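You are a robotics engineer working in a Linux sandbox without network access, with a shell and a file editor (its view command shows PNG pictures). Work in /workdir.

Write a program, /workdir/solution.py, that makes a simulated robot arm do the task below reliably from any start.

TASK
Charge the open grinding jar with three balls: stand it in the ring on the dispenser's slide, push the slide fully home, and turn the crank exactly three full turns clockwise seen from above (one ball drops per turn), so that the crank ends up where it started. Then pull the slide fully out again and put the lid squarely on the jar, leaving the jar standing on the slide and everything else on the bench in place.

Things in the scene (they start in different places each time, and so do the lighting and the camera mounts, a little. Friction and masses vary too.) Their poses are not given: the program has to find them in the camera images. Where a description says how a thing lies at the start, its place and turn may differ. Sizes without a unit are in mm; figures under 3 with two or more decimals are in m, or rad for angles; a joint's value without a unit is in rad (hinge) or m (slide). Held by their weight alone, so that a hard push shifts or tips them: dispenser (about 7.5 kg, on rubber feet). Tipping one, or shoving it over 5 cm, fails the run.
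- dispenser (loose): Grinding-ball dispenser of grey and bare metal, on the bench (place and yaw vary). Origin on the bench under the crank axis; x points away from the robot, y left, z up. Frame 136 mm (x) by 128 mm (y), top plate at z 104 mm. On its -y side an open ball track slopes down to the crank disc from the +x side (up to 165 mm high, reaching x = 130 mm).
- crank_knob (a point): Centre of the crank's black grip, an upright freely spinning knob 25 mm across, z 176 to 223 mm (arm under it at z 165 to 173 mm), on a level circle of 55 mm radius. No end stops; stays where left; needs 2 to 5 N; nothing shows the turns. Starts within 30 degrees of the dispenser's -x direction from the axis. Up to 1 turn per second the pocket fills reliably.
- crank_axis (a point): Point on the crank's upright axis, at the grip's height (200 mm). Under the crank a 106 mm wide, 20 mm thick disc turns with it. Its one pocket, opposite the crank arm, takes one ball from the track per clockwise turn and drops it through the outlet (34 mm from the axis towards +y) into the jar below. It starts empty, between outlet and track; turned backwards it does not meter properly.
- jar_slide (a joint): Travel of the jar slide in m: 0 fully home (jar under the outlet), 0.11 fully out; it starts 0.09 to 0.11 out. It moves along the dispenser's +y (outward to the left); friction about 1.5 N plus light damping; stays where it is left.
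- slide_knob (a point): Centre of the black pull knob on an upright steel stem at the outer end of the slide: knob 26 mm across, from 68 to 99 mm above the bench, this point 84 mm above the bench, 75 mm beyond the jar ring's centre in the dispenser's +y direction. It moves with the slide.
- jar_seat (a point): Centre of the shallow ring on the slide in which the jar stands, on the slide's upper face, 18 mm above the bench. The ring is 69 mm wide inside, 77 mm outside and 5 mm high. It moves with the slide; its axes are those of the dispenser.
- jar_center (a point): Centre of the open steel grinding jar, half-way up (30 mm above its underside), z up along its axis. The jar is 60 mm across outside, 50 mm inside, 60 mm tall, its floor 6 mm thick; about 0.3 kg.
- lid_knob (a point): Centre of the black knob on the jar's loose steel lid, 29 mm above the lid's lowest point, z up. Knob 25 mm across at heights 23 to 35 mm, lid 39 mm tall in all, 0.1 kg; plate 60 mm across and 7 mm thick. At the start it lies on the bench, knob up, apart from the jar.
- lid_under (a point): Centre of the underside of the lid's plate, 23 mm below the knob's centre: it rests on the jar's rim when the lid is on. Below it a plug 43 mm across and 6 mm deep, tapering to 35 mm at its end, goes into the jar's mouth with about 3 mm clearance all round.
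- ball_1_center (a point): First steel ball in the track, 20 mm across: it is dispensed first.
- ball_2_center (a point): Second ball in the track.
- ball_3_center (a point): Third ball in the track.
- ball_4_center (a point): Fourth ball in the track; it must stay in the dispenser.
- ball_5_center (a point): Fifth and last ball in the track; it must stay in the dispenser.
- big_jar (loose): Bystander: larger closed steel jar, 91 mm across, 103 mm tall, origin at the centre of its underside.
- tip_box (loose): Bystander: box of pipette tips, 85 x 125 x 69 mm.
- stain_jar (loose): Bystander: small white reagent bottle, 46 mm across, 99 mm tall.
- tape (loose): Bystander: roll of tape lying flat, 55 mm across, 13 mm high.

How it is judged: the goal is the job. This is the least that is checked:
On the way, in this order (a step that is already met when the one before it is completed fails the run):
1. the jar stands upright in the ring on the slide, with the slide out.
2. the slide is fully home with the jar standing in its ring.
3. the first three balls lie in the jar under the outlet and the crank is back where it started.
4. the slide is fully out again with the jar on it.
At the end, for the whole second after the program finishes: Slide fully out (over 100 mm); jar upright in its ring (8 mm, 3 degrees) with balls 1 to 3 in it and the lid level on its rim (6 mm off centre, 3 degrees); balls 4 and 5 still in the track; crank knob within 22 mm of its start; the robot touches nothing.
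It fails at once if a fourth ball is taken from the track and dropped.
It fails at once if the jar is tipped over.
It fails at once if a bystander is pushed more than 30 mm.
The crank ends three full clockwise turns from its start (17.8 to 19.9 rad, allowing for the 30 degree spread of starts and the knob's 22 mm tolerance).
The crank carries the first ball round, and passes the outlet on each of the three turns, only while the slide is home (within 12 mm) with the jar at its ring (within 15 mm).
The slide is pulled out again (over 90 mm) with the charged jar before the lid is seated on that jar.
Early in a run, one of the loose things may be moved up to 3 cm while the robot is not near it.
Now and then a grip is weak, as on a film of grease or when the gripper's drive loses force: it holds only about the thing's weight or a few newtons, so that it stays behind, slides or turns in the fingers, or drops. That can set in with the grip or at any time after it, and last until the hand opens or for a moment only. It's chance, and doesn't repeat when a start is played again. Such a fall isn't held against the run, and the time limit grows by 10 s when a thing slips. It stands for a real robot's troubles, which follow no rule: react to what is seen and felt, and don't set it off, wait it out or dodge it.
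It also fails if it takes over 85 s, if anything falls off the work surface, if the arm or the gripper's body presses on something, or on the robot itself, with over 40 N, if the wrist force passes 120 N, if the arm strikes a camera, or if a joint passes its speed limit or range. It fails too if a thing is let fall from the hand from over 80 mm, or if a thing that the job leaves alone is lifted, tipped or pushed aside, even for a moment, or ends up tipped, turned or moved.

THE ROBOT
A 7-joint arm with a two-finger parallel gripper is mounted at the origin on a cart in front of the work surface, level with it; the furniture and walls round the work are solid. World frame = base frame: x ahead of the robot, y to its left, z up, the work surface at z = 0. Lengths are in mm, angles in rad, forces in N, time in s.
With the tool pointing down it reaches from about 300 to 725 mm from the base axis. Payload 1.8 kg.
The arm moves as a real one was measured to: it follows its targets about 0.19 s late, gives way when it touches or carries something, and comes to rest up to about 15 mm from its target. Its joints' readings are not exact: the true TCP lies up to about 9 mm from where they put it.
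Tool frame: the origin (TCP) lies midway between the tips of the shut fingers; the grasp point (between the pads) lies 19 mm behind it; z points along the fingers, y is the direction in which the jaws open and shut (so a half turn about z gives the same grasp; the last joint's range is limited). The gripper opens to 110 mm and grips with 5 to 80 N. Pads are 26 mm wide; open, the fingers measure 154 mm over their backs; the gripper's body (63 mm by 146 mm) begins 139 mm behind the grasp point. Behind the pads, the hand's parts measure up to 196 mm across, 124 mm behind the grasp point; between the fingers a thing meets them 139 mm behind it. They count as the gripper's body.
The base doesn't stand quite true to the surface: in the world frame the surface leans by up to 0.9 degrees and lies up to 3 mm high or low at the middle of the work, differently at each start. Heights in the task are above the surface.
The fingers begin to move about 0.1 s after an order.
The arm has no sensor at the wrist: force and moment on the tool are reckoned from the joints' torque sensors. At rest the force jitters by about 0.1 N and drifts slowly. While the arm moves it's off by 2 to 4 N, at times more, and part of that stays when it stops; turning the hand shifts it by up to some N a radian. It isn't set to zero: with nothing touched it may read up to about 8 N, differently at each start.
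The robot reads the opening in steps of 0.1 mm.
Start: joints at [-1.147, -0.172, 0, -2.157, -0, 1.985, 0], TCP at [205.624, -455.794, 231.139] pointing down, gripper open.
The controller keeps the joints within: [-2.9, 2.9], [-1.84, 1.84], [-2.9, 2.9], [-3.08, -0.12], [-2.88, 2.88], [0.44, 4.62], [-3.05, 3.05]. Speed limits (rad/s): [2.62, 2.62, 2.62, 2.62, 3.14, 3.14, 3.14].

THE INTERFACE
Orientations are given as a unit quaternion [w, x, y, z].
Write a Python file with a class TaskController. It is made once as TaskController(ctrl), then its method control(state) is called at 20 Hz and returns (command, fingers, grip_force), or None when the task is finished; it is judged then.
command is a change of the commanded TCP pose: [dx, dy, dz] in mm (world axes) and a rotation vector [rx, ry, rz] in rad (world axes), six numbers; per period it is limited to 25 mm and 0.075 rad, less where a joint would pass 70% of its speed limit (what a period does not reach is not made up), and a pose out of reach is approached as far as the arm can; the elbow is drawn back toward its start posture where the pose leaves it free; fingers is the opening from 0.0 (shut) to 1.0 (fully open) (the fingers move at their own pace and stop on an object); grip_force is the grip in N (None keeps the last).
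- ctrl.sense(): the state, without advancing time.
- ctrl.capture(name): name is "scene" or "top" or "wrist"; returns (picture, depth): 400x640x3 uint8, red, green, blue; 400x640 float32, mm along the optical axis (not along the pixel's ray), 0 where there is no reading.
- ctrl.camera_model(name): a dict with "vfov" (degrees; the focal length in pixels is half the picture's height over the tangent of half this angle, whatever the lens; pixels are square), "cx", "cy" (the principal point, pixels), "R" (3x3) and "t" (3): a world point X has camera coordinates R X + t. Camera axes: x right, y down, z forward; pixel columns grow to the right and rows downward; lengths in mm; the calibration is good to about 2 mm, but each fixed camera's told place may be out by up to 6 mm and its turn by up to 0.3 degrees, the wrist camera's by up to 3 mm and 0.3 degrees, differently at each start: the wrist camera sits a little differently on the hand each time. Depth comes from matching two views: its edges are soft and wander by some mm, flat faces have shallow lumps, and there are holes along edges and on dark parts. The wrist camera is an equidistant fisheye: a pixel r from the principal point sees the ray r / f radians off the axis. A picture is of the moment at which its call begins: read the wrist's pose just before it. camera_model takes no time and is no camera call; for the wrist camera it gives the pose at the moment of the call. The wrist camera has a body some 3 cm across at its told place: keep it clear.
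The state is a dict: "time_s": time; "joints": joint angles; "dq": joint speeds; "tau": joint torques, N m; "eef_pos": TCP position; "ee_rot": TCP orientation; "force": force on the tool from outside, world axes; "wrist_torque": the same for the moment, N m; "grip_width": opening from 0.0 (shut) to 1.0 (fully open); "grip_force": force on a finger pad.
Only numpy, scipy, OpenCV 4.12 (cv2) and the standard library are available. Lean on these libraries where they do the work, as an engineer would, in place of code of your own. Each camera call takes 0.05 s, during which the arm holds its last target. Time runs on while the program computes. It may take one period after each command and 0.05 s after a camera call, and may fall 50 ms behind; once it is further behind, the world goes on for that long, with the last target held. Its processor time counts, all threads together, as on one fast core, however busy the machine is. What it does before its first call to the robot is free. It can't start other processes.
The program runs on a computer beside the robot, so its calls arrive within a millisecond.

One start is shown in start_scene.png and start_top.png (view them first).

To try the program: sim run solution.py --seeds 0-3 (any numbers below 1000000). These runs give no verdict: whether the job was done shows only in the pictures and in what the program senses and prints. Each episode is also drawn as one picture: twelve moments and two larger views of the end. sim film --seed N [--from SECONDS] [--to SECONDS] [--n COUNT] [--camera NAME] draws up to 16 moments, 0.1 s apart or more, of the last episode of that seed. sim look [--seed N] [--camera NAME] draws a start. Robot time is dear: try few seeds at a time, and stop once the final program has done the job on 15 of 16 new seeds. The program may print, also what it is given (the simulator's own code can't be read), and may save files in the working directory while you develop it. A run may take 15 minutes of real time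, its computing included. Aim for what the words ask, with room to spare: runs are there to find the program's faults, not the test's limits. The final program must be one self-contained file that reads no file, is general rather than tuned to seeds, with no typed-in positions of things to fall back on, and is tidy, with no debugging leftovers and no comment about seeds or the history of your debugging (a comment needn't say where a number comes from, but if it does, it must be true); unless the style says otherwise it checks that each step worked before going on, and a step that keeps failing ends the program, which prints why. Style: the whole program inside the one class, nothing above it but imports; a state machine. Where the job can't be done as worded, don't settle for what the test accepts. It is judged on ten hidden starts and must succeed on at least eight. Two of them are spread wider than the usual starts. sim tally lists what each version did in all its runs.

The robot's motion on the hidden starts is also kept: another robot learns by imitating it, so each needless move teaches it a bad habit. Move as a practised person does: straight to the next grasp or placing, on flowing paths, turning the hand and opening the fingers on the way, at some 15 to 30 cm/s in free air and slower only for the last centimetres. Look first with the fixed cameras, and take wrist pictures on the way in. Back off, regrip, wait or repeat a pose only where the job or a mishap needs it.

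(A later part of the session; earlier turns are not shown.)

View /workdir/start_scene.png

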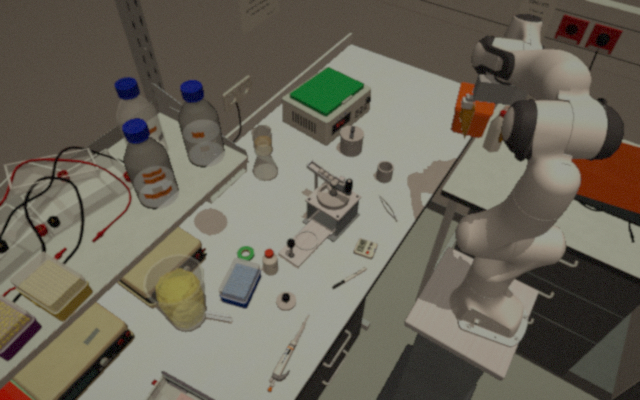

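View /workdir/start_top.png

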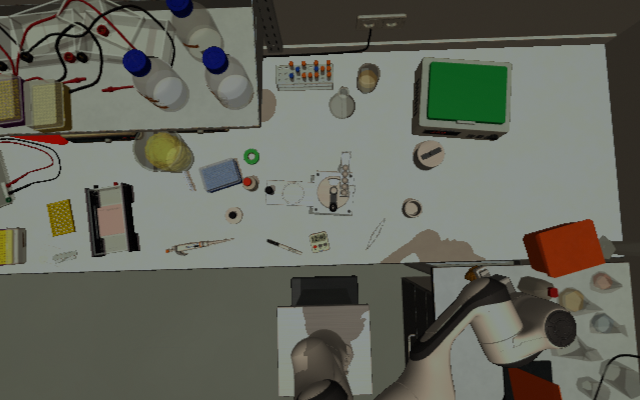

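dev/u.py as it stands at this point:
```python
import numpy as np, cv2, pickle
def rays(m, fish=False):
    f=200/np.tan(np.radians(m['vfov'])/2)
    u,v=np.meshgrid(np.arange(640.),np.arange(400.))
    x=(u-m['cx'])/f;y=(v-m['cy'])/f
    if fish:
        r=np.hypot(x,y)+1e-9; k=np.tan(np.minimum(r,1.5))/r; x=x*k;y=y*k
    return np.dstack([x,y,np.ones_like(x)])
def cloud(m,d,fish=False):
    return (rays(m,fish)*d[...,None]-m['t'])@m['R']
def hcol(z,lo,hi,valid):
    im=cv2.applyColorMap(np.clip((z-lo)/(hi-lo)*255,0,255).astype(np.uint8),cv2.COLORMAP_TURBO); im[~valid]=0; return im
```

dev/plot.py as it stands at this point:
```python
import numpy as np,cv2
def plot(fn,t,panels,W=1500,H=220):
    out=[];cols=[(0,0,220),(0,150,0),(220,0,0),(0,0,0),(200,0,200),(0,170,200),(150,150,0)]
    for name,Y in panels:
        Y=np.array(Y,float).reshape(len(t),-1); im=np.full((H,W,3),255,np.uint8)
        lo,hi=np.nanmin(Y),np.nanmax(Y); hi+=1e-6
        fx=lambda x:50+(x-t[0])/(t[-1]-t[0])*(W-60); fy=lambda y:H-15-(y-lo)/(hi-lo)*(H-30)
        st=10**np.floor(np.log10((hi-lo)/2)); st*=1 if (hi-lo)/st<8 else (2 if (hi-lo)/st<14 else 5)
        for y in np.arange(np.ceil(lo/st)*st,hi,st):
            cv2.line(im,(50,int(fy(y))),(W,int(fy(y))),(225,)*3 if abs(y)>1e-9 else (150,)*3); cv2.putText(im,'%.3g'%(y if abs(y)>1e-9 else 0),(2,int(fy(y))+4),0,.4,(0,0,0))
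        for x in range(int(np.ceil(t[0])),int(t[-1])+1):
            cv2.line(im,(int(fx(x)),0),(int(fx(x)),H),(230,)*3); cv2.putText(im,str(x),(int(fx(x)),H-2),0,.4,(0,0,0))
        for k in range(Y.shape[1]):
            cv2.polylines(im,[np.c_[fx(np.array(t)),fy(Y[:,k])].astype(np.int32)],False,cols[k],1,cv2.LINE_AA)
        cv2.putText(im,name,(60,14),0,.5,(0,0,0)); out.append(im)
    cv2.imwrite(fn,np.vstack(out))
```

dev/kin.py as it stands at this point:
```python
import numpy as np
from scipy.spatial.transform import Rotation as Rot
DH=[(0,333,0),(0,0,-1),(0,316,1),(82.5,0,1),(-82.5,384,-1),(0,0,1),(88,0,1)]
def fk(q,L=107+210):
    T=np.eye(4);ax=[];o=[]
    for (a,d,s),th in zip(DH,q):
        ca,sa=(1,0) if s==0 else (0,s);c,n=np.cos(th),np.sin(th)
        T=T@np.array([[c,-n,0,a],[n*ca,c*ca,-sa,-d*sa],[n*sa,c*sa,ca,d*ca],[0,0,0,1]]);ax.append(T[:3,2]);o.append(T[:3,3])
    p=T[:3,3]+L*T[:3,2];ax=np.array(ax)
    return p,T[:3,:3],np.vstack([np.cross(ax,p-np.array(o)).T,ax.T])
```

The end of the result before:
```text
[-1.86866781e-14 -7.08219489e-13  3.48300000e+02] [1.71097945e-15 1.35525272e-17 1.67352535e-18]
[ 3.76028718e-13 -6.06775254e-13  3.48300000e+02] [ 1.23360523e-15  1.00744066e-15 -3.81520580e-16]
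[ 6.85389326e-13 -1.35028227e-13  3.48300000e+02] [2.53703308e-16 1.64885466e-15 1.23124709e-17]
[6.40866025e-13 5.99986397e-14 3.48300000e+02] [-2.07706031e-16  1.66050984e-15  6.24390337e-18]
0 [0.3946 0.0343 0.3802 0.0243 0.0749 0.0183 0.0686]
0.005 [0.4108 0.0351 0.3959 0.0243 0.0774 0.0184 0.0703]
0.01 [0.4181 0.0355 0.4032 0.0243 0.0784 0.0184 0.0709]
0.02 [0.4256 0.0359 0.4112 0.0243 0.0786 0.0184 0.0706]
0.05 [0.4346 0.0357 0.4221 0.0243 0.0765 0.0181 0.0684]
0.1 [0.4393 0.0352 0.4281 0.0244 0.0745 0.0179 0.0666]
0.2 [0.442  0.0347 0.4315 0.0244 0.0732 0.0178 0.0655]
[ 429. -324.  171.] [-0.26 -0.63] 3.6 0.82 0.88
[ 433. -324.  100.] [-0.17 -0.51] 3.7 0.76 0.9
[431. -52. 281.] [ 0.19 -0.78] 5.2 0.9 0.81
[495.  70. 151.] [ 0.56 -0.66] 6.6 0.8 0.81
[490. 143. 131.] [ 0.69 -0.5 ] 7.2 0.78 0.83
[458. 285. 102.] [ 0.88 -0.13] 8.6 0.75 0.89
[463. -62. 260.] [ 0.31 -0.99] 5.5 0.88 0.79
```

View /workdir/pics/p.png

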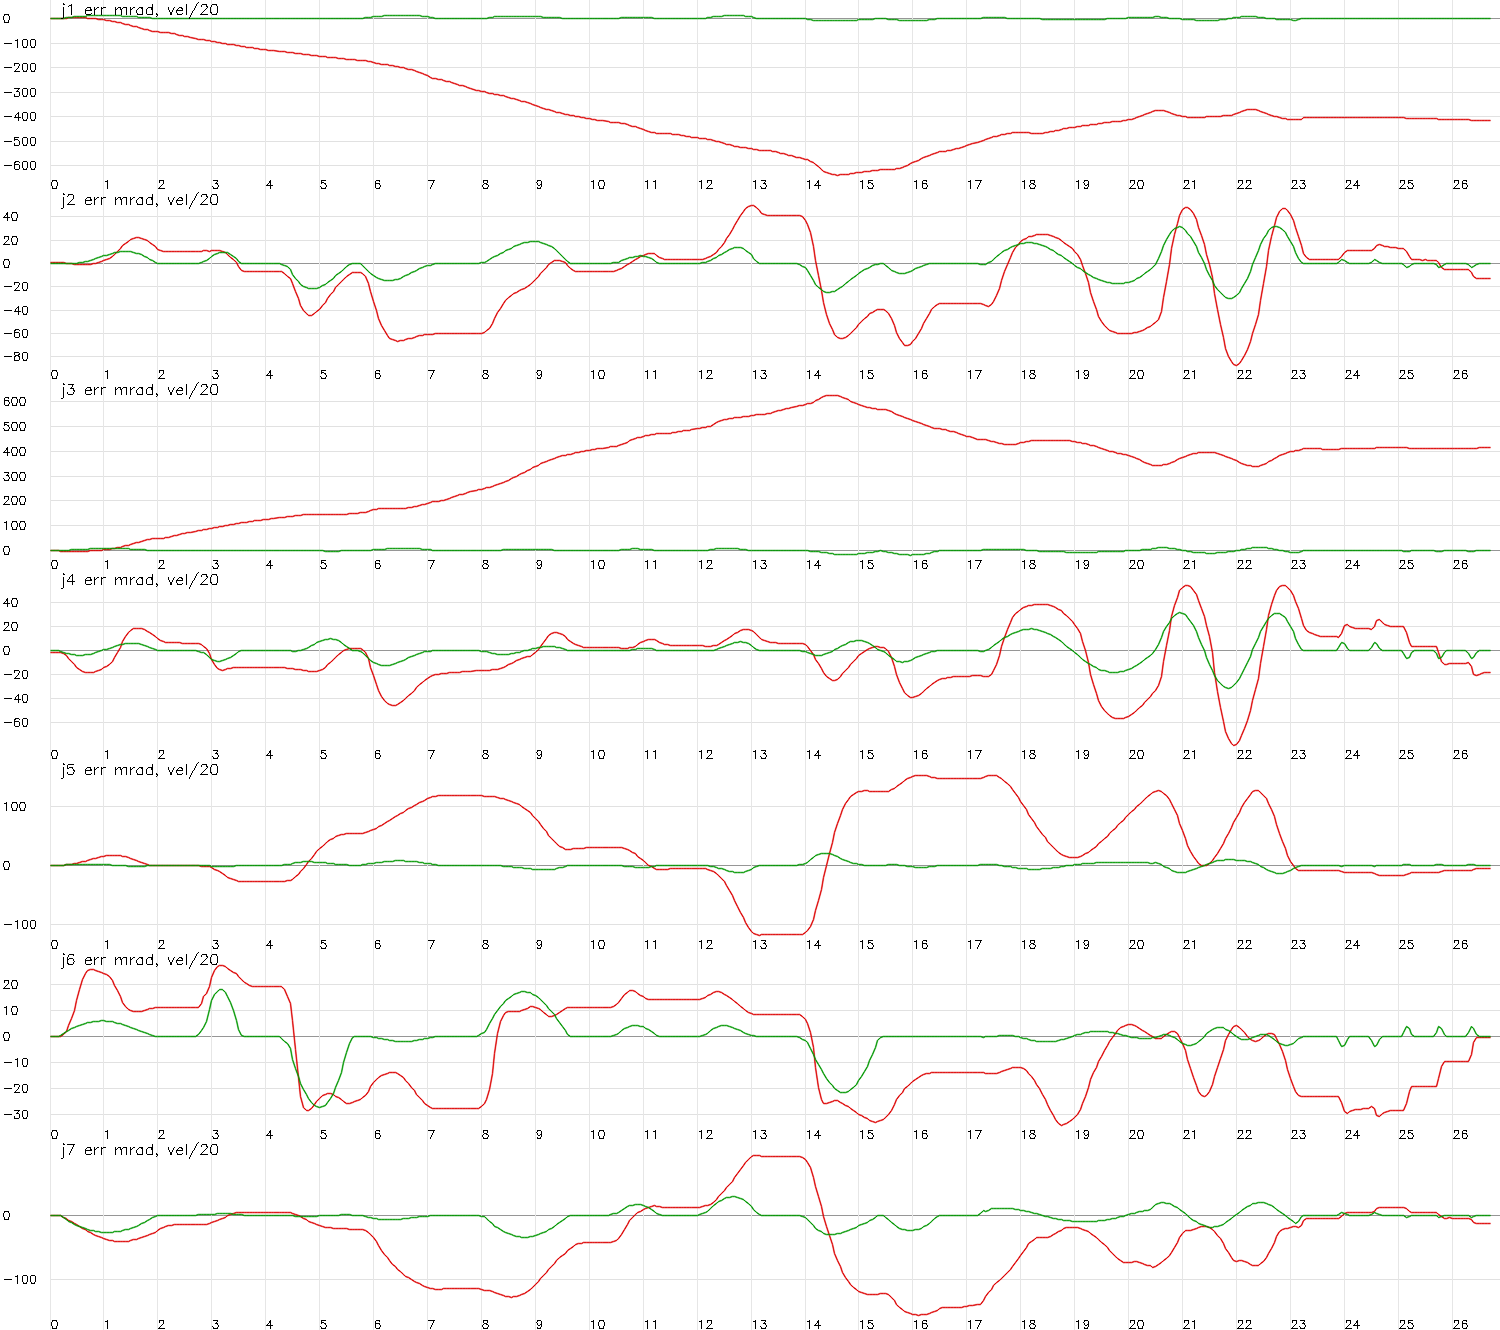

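```bash
cd /workdir; cat > dev/a3.py <<'E'
from u import *; from plot import plot; from kin import *
log,pics=pickle.load(open('/workdir/data/id1.pkl','rb'))
L=348.3
t=np.array([s['time_s'] for s,q in log]);Q=np.array([s['joints'] for s,q in log])
q0=np.array([-1.147,-0.172,0,-2.157,0,1.985,0])
W=np.array([1e-3]*3+[1]*3)
best=None
for mk in ([0,0,1,0,0,0,0],[0,1,1,1,0,0,0],[0,1,1,1,1,1,0]):
  for k in (.02,.035,.05,.075,.1,.2):
    q=q0.copy();QC=[]
    for s,c in log:
        for it in range(3):
            p,R,J=fk(q,L);J=J*W[:,None]
            e=np.r_[c[:3]-p,(Rot.from_euler('z',c[3])*Rot.from_euler('x',np.pi)*Rot.from_matrix(R).inv()).as_rotvec()]*W
            Jp=np.linalg.pinv(J);q=q+Jp@e+(k*(np.eye(7)-Jp@J)@((q0-q)*mk) if it==0 else 0)
        QC.append(q)
    QC=np.array(QC);Qd=np.array([np.interp(t-.22,t,QC[:,j]) for j in range(7)]).T
    r=np.sqrt(((Q-Qd)**2).mean(0));print(mk,k,r.round(4))
    if best is None or r.sum()<best[0]:best=(r.sum(),QC,Qd)
_,QC,Qd=best
pickle.dump((t,Q,QC),open('/workdir/data/qq.pkl','wb'))
V=np.array([s['dq'] for s,q in log])
plot('/workdir/pics/p.png',t,[('j%d err mrad, vel*.2'%(j+1),np.c_[(np.vstack([QC[:1],QC[:-1]])-Q)[:,j]*1e3,V[:,j]*200]) for j in range(7)],H=190)
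E0=np.vstack([QC[:1],QC[:-1]])-Q
for j in range(7):
    v=V[:,j];a=np.gradient(v,t);k=np.abs(v)>.03;A=np.c_[v,np.sign(v),a,np.ones(len(v))][k];c=np.linalg.lstsq(A,E0[k,j],rcond=None)[0];print(j+1,c.round(4),(A@c-E0[k,j]).std().round(4))
E
python3 dev/a3.py
```

View /workdir/pics/p.png

```text
[0, 0, 1, 0, 0, 0, 0] 0.02 [0.0637 0.0262 0.0622 0.0246 0.0179 0.0172 0.0259]
[0, 0, 1, 0, 0, 0, 0] 0.035 [0.0119 0.0258 0.0124 0.0247 0.013  0.0172 0.0199]
[0, 0, 1, 0, 0, 0, 0] 0.05 [0.024  0.0256 0.023  0.0247 0.013  0.0171 0.0177]
[0, 0, 1, 0, 0, 0, 0] 0.075 [0.0503 0.0254 0.0481 0.0247 0.0149 0.0171 0.0169]
[0, 0, 1, 0, 0, 0, 0] 0.1 [0.0656 0.0252 0.0625 0.0247 0.0168 0.0171 0.0173]
[0, 0, 1, 0, 0, 0, 0] 0.2 [0.0915 0.0249 0.0867 0.0247 0.0215 0.017  0.0201]
[0, 1, 1, 1, 0, 0, 0] 0.02 [0.0603 0.0262 0.0589 0.0246 0.0174 0.0172 0.0254]
[0, 1, 1, 1, 0, 0, 0] 0.035 [0.0091 0.0258 0.0098 0.0247 0.0129 0.0171 0.0195]
[0, 1, 1, 1, 0, 0, 0] 0.05 [0.0261 0.0256 0.0249 0.0247 0.0133 0.0171 0.0174]
[0, 1, 1, 1, 0, 0, 0] 0.075 [0.0524 0.0253 0.0499 0.0247 0.0154 0.0171 0.0169]
[0, 1, 1, 1, 0, 0, 0] 0.1 [0.0675 0.0252 0.0642 0.0247 0.0174 0.0171 0.0175]
[0, 1, 1, 1, 0, 0, 0] 0.2 [0.0927 0.0249 0.0877 0.0247 0.022  0.017  0.0204]
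[0, 1, 1, 1, 1, 1, 0] 0.02 [0.0539 0.0261 0.0528 0.0246 0.0167 0.0172 0.0245]
[0, 1, 1, 1, 1, 1, 0] 0.035 [0.0067 0.0257 0.007  0.0247 0.013  0.0171 0.0189]
[0, 1, 1, 1, 1, 1, 0] 0.05 [0.0307 0.0255 0.029  0.0247 0.0139 0.0171 0.0171]
[0, 1, 1, 1, 1, 1, 0] 0.075 [0.0565 0.0253 0.0535 0.0247 0.0164 0.0171 0.017 ]
[0, 1, 1, 1, 1, 1, 0] 0.1 [0.071  0.0251 0.0672 0.0247 0.0185 0.0171 0.0179]
[0, 1, 1, 1, 1, 1, 0] 0.2 [0.0948 0.0249 0.0894 0.0247 0.0227 0.017  0.021 ]
1 [0.1301 0.0086 0.0175 0.0002] 0.0044
2 [ 0.2072  0.0178  0.029  -0.0084] 0.0095
3 [1.008e-01 9.300e-03 1.840e-02 1.000e-04] 0.0047
4 [ 0.2534  0.01    0.0236 -0.008 ] 0.0104
5 [ 0.2164  0.0141  0.0039 -0.0022] 0.0041
6 [ 0.1751  0.017   0.0143 -0.0016] 0.0054
7 [0.1887 0.0159 0.0154 0.0005] 0.0076
```

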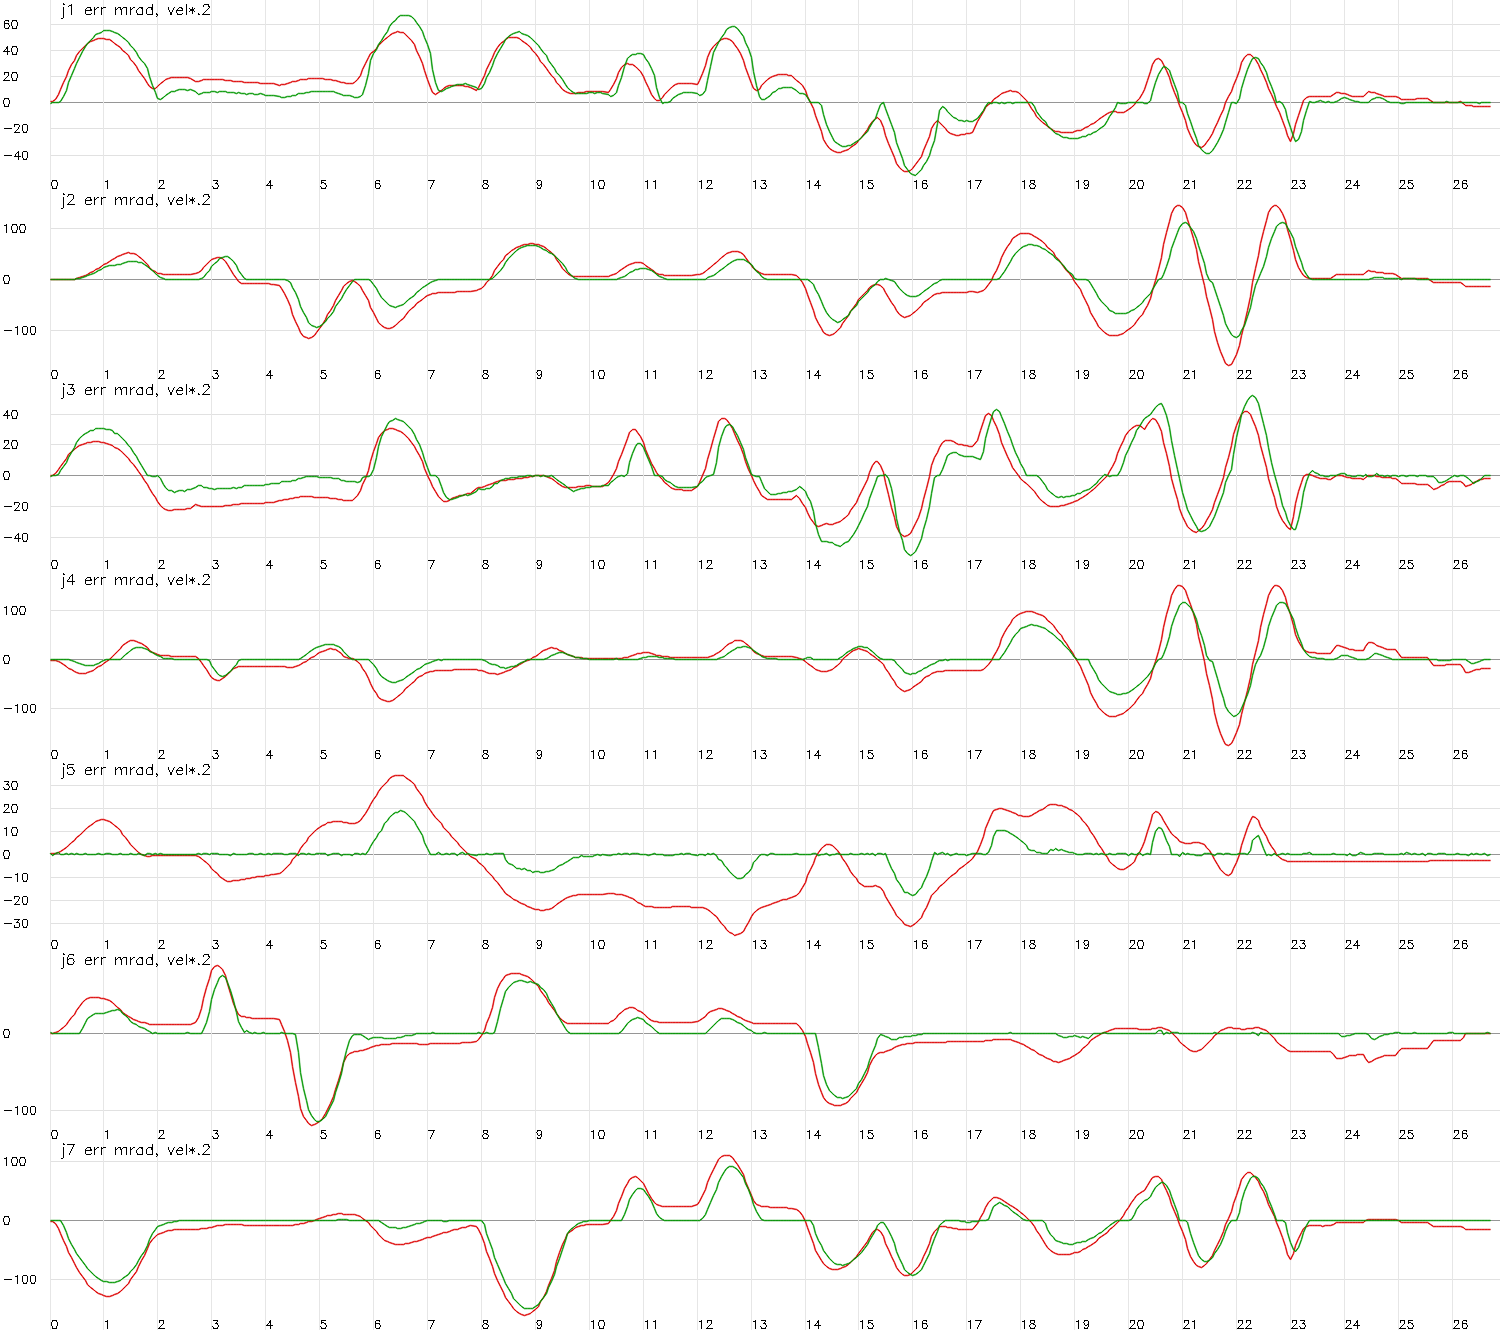

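```bash
cd /workdir; cat > dev/arm.py <<'E'
import numpy as np
from kin import *
MS=[4.97,.65,3.23,3.59,1.23,1.67,.74+1.2]
CM=np.array([[.004,.002,-.048],[-.003,-.029,.003],[.028,.039,-.067],[-.053,.104,.027],[-.012,.041,-.038],[.06,-.014,-.011],[0,0,.14]])
IN=[.01,.015,.028,.025,.024,.004,.012]
def mats(q):
    T=np.eye(4);ax=[];o=[];M=np.zeros((7,7))
    for i,((a,d,s),th) in enumerate(zip(DH,q)):
        a/=1e3;d/=1e3
        ca,sa=(1,0) if s==0 else (0,s);c,n=np.cos(th),np.sin(th)
        T=T@np.array([[c,-n,0,a],[n*ca,c*ca,-sa,-d*sa],[n*sa,c*sa,ca,d*ca],[0,0,0,1]]);ax.append(T[:3,2]);o.append(T[:3,3])
        A=np.array(ax);Jv=np.cross(A,T[:3,:3]@CM[i]+T[:3,3]-np.array(o))
        M[:i+1,:i+1]+=MS[i]*Jv@Jv.T+IN[i]*A@A.T
    Jv=np.cross(A,T[:3,3]+.107*T[:3,2]-np.array(o))
    return M,Jv@Jv.T,A@A.T
P0=np.r_[750,15,37,2,[40,30,50,25,35,25,10],[4,6,5,5,3,2,1],[1,1.2,1,1.4,.6,.6,.3],.1,.03]
def step(P,q,v,qd,M,A,B,dt,f,ext=0):
    n=len(P);I=np.eye(7)
    K=P[:,0,None,None]*A+P[:,1,None,None]*B+P[:,4:11,None]*I
    D=P[:,2,None,None]*A+P[:,3,None,None]*B+P[:,11:18,None]*I
    Mm=M+P[:,25,None,None]*I
    Hi=np.linalg.inv(Mm+dt*D+dt*dt*K*.5)
    v1=(Hi@((Mm@v[...,None])+dt*(K@(qd-q)[...,None])+dt*(f+ext)[...,None]))[...,0]
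    for it in range(2):
        for j in range(7):
            fn=np.clip(f[:,j]-v1[:,j]/(dt*Hi[:,j,j]),-P[:,18+j],P[:,18+j]);v1+=Hi[:,:,j]*(dt*(fn-f[:,j]))[:,None];f[:,j]=fn
    return q+dt*v1,v1
E
cat > dev/a4.py <<'E'
from u import *; from plot import plot; from arm import *
t,Q,QC=pickle.load(open('/workdir/data/qq.pkl','rb'))
MM=[mats(q) for q in Q];JJ=np.array([fk(q,348.3)[2]*np.array([1,1,1,300,300,100])[:,None] for q in Q])
def sim(P):
    n=len(P);q=np.tile(Q[0],(n,1));v=np.zeros((n,7));f=v.copy();out=[q];dt=.0125;qd=q.copy()
    for i in range(len(t)-1):
        for k in range(int(round((t[i+1]-t[i])/dt))):
            qd=qd+(QC[i]-qd)*(1-np.exp(-dt/P[:,26:27]))
            q,v=step(P,q,v,qd,*MM[i],dt,f)
        out.append(q)
    return np.einsum('tij,tnj->nti',JJ,np.array(out)-Q[:,None])
x=np.zeros(len(P0));lam=1
for it in range(14):
    X=np.vstack([x,x+.03*np.eye(len(x))]);R=sim(P0*np.exp(X));r=R[0].ravel();J=(R[1:].reshape(len(x),-1)-r).T/.03
    print(it,np.sqrt((R[0]**2).mean(0)).round(2))
    C=[x-np.linalg.solve(J.T@J+(l+30)*np.eye(len(x)),J.T@r+30*x) for l in (1,100,1e3,1e4,1e5)]
    c=(sim(P0*np.exp(np.array(C)))**2).sum((1,2));x=C[np.argmin(c)]
P=P0*np.exp(x);print(P.round(3));np.save('/workdir/data/arm.npy',P)
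E
time python3 dev/a4.py
```

```text
0 [ 8.86 11.9   7.5   1.72  2.47  2.21]
1 [4.55 5.11 3.27 1.48 1.43 0.8 ]
2 [3.47 2.47 1.63 0.94 0.59 0.41]
3 [3.26 1.92 1.27 0.87 0.56 0.57]
4 [2.85 1.03 0.75 0.82 0.78 0.27]
5 [2.84 0.9  0.7  0.7  0.84 0.21]
6 [2.82 0.94 0.7  0.73 0.83 0.22]
7 [2.81 0.93 0.68 0.73 0.85 0.22]
8 [2.81 0.93 0.68 0.73 0.85 0.23]
9 [2.81 0.93 0.68 0.73 0.85 0.23]
10 [2.81 0.93 0.68 0.73 0.85 0.23]
11 [2.81 0.93 0.68 0.73 0.85 0.23]
12 [2.81 0.93 0.68 0.73 0.85 0.23]
13 [2.81 0.93 0.68 0.73 0.85 0.23]
[2.89638e+02 1.96180e+01 2.26760e+01 2.66500e+00 2.77650e+01 3.73650e+01
 4.94580e+01 2.60280e+01 2.13650e+01 2.19740e+01 1.48000e+01 4.37400e+00
 8.56900e+00 3.38400e+00 5.32000e+00 2.32000e+00 1.25600e+00 1.49100e+00
 4.13000e-01 6.01000e-01 6.17000e-01 6.03000e-01 6.31000e-01 8.52000e-01
 5.32000e-01 1.74000e-01 1.03000e-01]

real	0m9.438s
user	0m9.966s
sys	0m0.052s
```

```bash
cd /workdir; cat > dev/a5.py <<'E'
from u import *; from plot import plot; from arm import *
P=np.load('/workdir/data/arm.npy')[None]
q0=np.array([-1.147,-0.172,0,-2.157,0,1.985,0]);W=np.array([1e-3]*3+[1]*3)
def traj():
    p=np.array([205.6,-455.8,231.1,-1.147]);out=[p]
    def mv(q,T,w):
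        a=out[-1];n=int(T*20)
        for i in range(1,n+1):
            u=i/n;out.append(a+(np.array(q)-a)*(10*u**3-15*u**4+6*u**5))
        out.extend([out[-1]]*int(w*20))
    mv([432,-328,110,0],2,0);mv([432,-328,30,0],.9,.8);mv([432,-328,100,0],.7,0);mv([500,67,100,1.6],2.5,0);mv([500,67,45,1.6],.9,.8);mv([496,142,70,1.6],.9,.8);mv([496,42,70,1.6],1.2,.5);mv([496,42,250,1.6],1,0);mv([452,-63,250,1.6],1,0);mv([452,-63,190,1.6],.8,.8)
    a=0
    for i in range(100):
        a+=3.2*.05*min(1,i/15,(100-i)/15);out.append(np.array([507-55*np.cos(a),-63+55*np.sin(a),190,1.6]))
    out.extend([out[-1]]*20);return np.array(out)
T=traj();V=np.gradient(T,.05,axis=0);A=np.gradient(V,.05,axis=0)
def run(kp,ki,kd,kpr,kir,lv=.2,la=.012):
    q=q0[None].copy();v=np.zeros((1,7));f=v.copy();qc=q0.copy();qd=q.copy();I=np.zeros(6);E=[];U=[]
    for r,rv,ra in zip(T,V,A):
        p,R,J=fk(q[0],348.3);Rr=Rot.from_euler('z',r[3])*Rot.from_euler('x',np.pi)
        e=np.r_[r[:3]-p,(Rr*Rot.from_matrix(R).inv()).as_rotvec()];E.append(e)
        ex=lambda a:np.r_[a[:3],0,0,a[3]]
        I+=e*.05*np.repeat([ki,kir],3);u=I+e*np.repeat([kp,kpr],3)+kd*(ex(rv)-J@v[0])*[1,1,1,0,0,0]+ex(lv*rv+la*ra);U.append(u-ex(lv*rv+la*ra))
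        pc=r[:3]+u[:3];Rc=Rot.from_rotvec(u[3:])*Rr
        for it in range(2):
            p,R,J=fk(qc,348.3);J=J*W[:,None];Jp=np.linalg.pinv(J)
            qc=qc+Jp@(np.r_[pc-p,(Rc*Rot.from_matrix(R).inv()).as_rotvec()]*W)+(.035*(np.eye(7)-Jp@J)@((q0-qc)*[0,1,1,1,1,1,0]) if it==0 else 0)
        m=mats(q[0])
        for k in range(4):
            qd=qd+(qc-qd)*(1-np.exp(-.0125/P[0,26]));q,v=step(P,q,v,qd,*m,.0125,f)
    return np.array(E),np.array(U)
pan=[]
for g in [(0,0,0,0,0),(0.5,2,0,.3,1.5),(1,3,0,.5,2),(1,4,.1,.5,2),(1.5,5,.15,.5,2),(2,6,.25,.5,2),(2,6,.25,0,0),(2,6,.25,1,3),(1.5,5,.15,.5,2,.22,.025),(1.5,5,.15,.5,2,.24,.025)]:
    E,U=run(*g);print(g,np.sqrt((E[:,:3]**2).mean(0)).round(2),np.abs(E[:,:3]).max(0).round(1),np.degrees(np.sqrt((E[:,3:]**2).mean(0))).round(2));pan.append((str(g),E[:,:3]))
plot('/workdir/pics/p.png',np.arange(len(T))*.05,[('ref',T[:,:3])]+[pan[i] for i in (0,2,4,5,8)],H=200)
E
time python3 dev/a5.py
```

View /workdir/pics/p.png

```text
(0, 0, 0, 0, 0) [7.69 6.1  6.32] [20.8 14.7 30. ] [0.49 0.61 1.24]
(0.5, 2, 0, 0.3, 1.5) [5.94 4.53 6.45] [19.1 13.9 28.5] [0.39 0.57 0.79]
(1, 3, 0, 0.5, 2) [4.76 4.   6.15] [15.4 12.9 28.4] [0.36 0.52 0.64]
(1, 4, 0.1, 0.5, 2) [4.14 2.9  4.13] [13.2 10.2 17.6] [0.34 0.47 0.63]
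(1.5, 5, 0.15, 0.5, 2) [3.25 2.22 3.22] [10.5  7.7 14.6] [0.34 0.47 0.62]
(2, 6, 0.25, 0.5, 2) [2.59 1.68 2.3 ] [ 8.8  5.6 11.1] [0.35 0.47 0.62]
(2, 6, 0.25, 0, 0) [2.63 1.7  2.25] [ 9.4  6.2 10.7] [0.5  0.6  1.26]
(2, 6, 0.25, 1, 3) [2.55 1.64 2.31] [ 8.9  6.3 11.4] [0.27 0.38 0.44]
(1.5, 5, 0.15, 0.5, 2, 0.22, 0.025) [2.32 1.37 2.19] [7.9 4.3 9.2] [0.35 0.45 0.5 ]
(1.5, 5, 0.15, 0.5, 2, 0.24, 0.025) [2.06 1.59 2.38] [ 6.5  4.7 11.2] [0.35 0.45 0.44]

real	0m5.682s
user	0m6.198s
sys	0m0.072s
```

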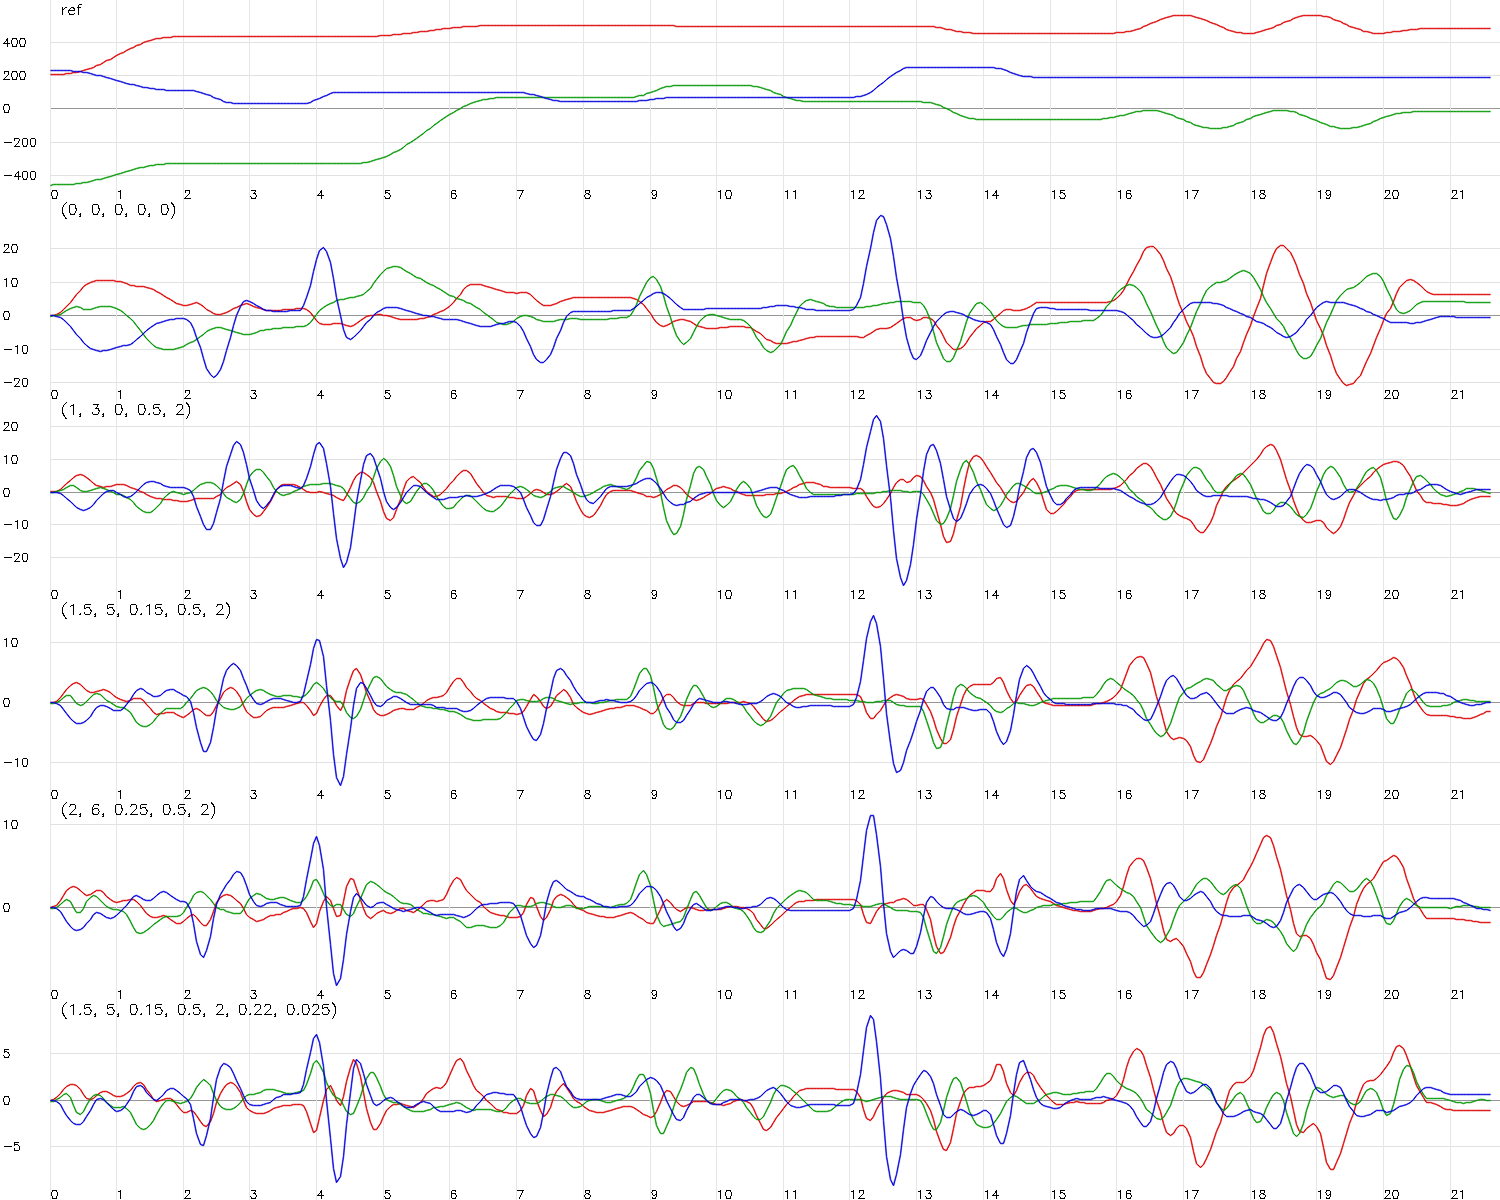

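```bash
cd /workdir; cat > dev/a6.py <<'E'
from u import *
log,pics=pickle.load(open('/workdir/data/id1.pkl','rb'))
def prep(k):
    st,m,im,dp=pics[k]
    P=cloud(m,dp,True);ok=(dp>0)&(np.abs(P[...,2])<25)&(P[...,0]>320)&(P[...,0]<750)&(np.abs(P[...,1])<500)
    X=P[ok];A=np.c_[X[:,:2],np.ones(len(X))];k=np.ones(len(X),bool)
    for th in (8,4,3,2,2):
        c=np.linalg.lstsq(A[k],X[k,2],rcond=None)[0];r=X[:,2]-A@c;k=np.abs(r)<th
    H=(P[...,2]-P[...,:2]@c[:2]-c[2]).astype(np.float32);H[dp<=0]=np.nan
    return m,im,H,c
def ortho(k,cx,cy,z,half,span=15,N=300):
    m,im,H,c=prep(k);g=np.linspace(half,-half,N);X,Y=np.meshgrid(cx+g,cy+g,indexing='ij')
    n=np.array([-c[0],-c[1],1])
    C=(np.dstack([X,Y,c[0]*X+c[1]*Y+c[2]])+n*z)@m['R'].T+m['t'];r=np.hypot(C[...,0],C[...,1]);f=200/np.tan(np.radians(m['vfov'])/2);s=f*np.arctan2(r,C[...,2])/r
    u,v=(m['cx']+s*C[...,0]).astype('f4'),(m['cy']+s*C[...,1]).astype('f4')
    a=cv2.remap(im[...,::-1],u,v,cv2.INTER_CUBIC);a=cv2.convertScaleAbs(a,alpha=1.5);h=cv2.remap(H,u,v,cv2.INTER_NEAREST);b=hcol(np.nan_to_num(h),z-span,z+span,np.isfinite(h))
    for i in (a,b): cv2.drawMarker(i,(N//2,N//2),(255,255,255),0,12);cv2.putText(i,'%d z%d h%d'%(k,z,half),(2,12),0,.45,(255,255,255))
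    return np.vstack([a,b])
if __name__=='__main__':
  r1=[ortho(0,432,-328,60,50,25),ortho(1,432,-328,60,50,25),ortho(3,496,142,95,50,25),ortho(4,496,142,95,50,25),ortho(3,500,67,20,50,6),ortho(4,500,67,20,50,6)]
  r2=[ortho(5,463,287,13,50),ortho(5,463,287,35,50),ortho(6,507,-63,124,100),ortho(6,452,-67,218,50,25),ortho(2,507,-63,124,100),ortho(2,452,-67,218,50,25)]
  cv2.imwrite('/workdir/pics/p.png',np.vstack([np.hstack(r1),np.hstack(r2)]))
  cv2.imwrite('/workdir/pics/q.png',np.hstack([ortho(2,507,-63,104,150,80,600),ortho(2,507,50,18,150,20,600),ortho(2,507,-63,165,150,30,600)]))
E
python3 dev/a6.py
```

View /workdir/pics/p.png

View /workdir/pics/q.png

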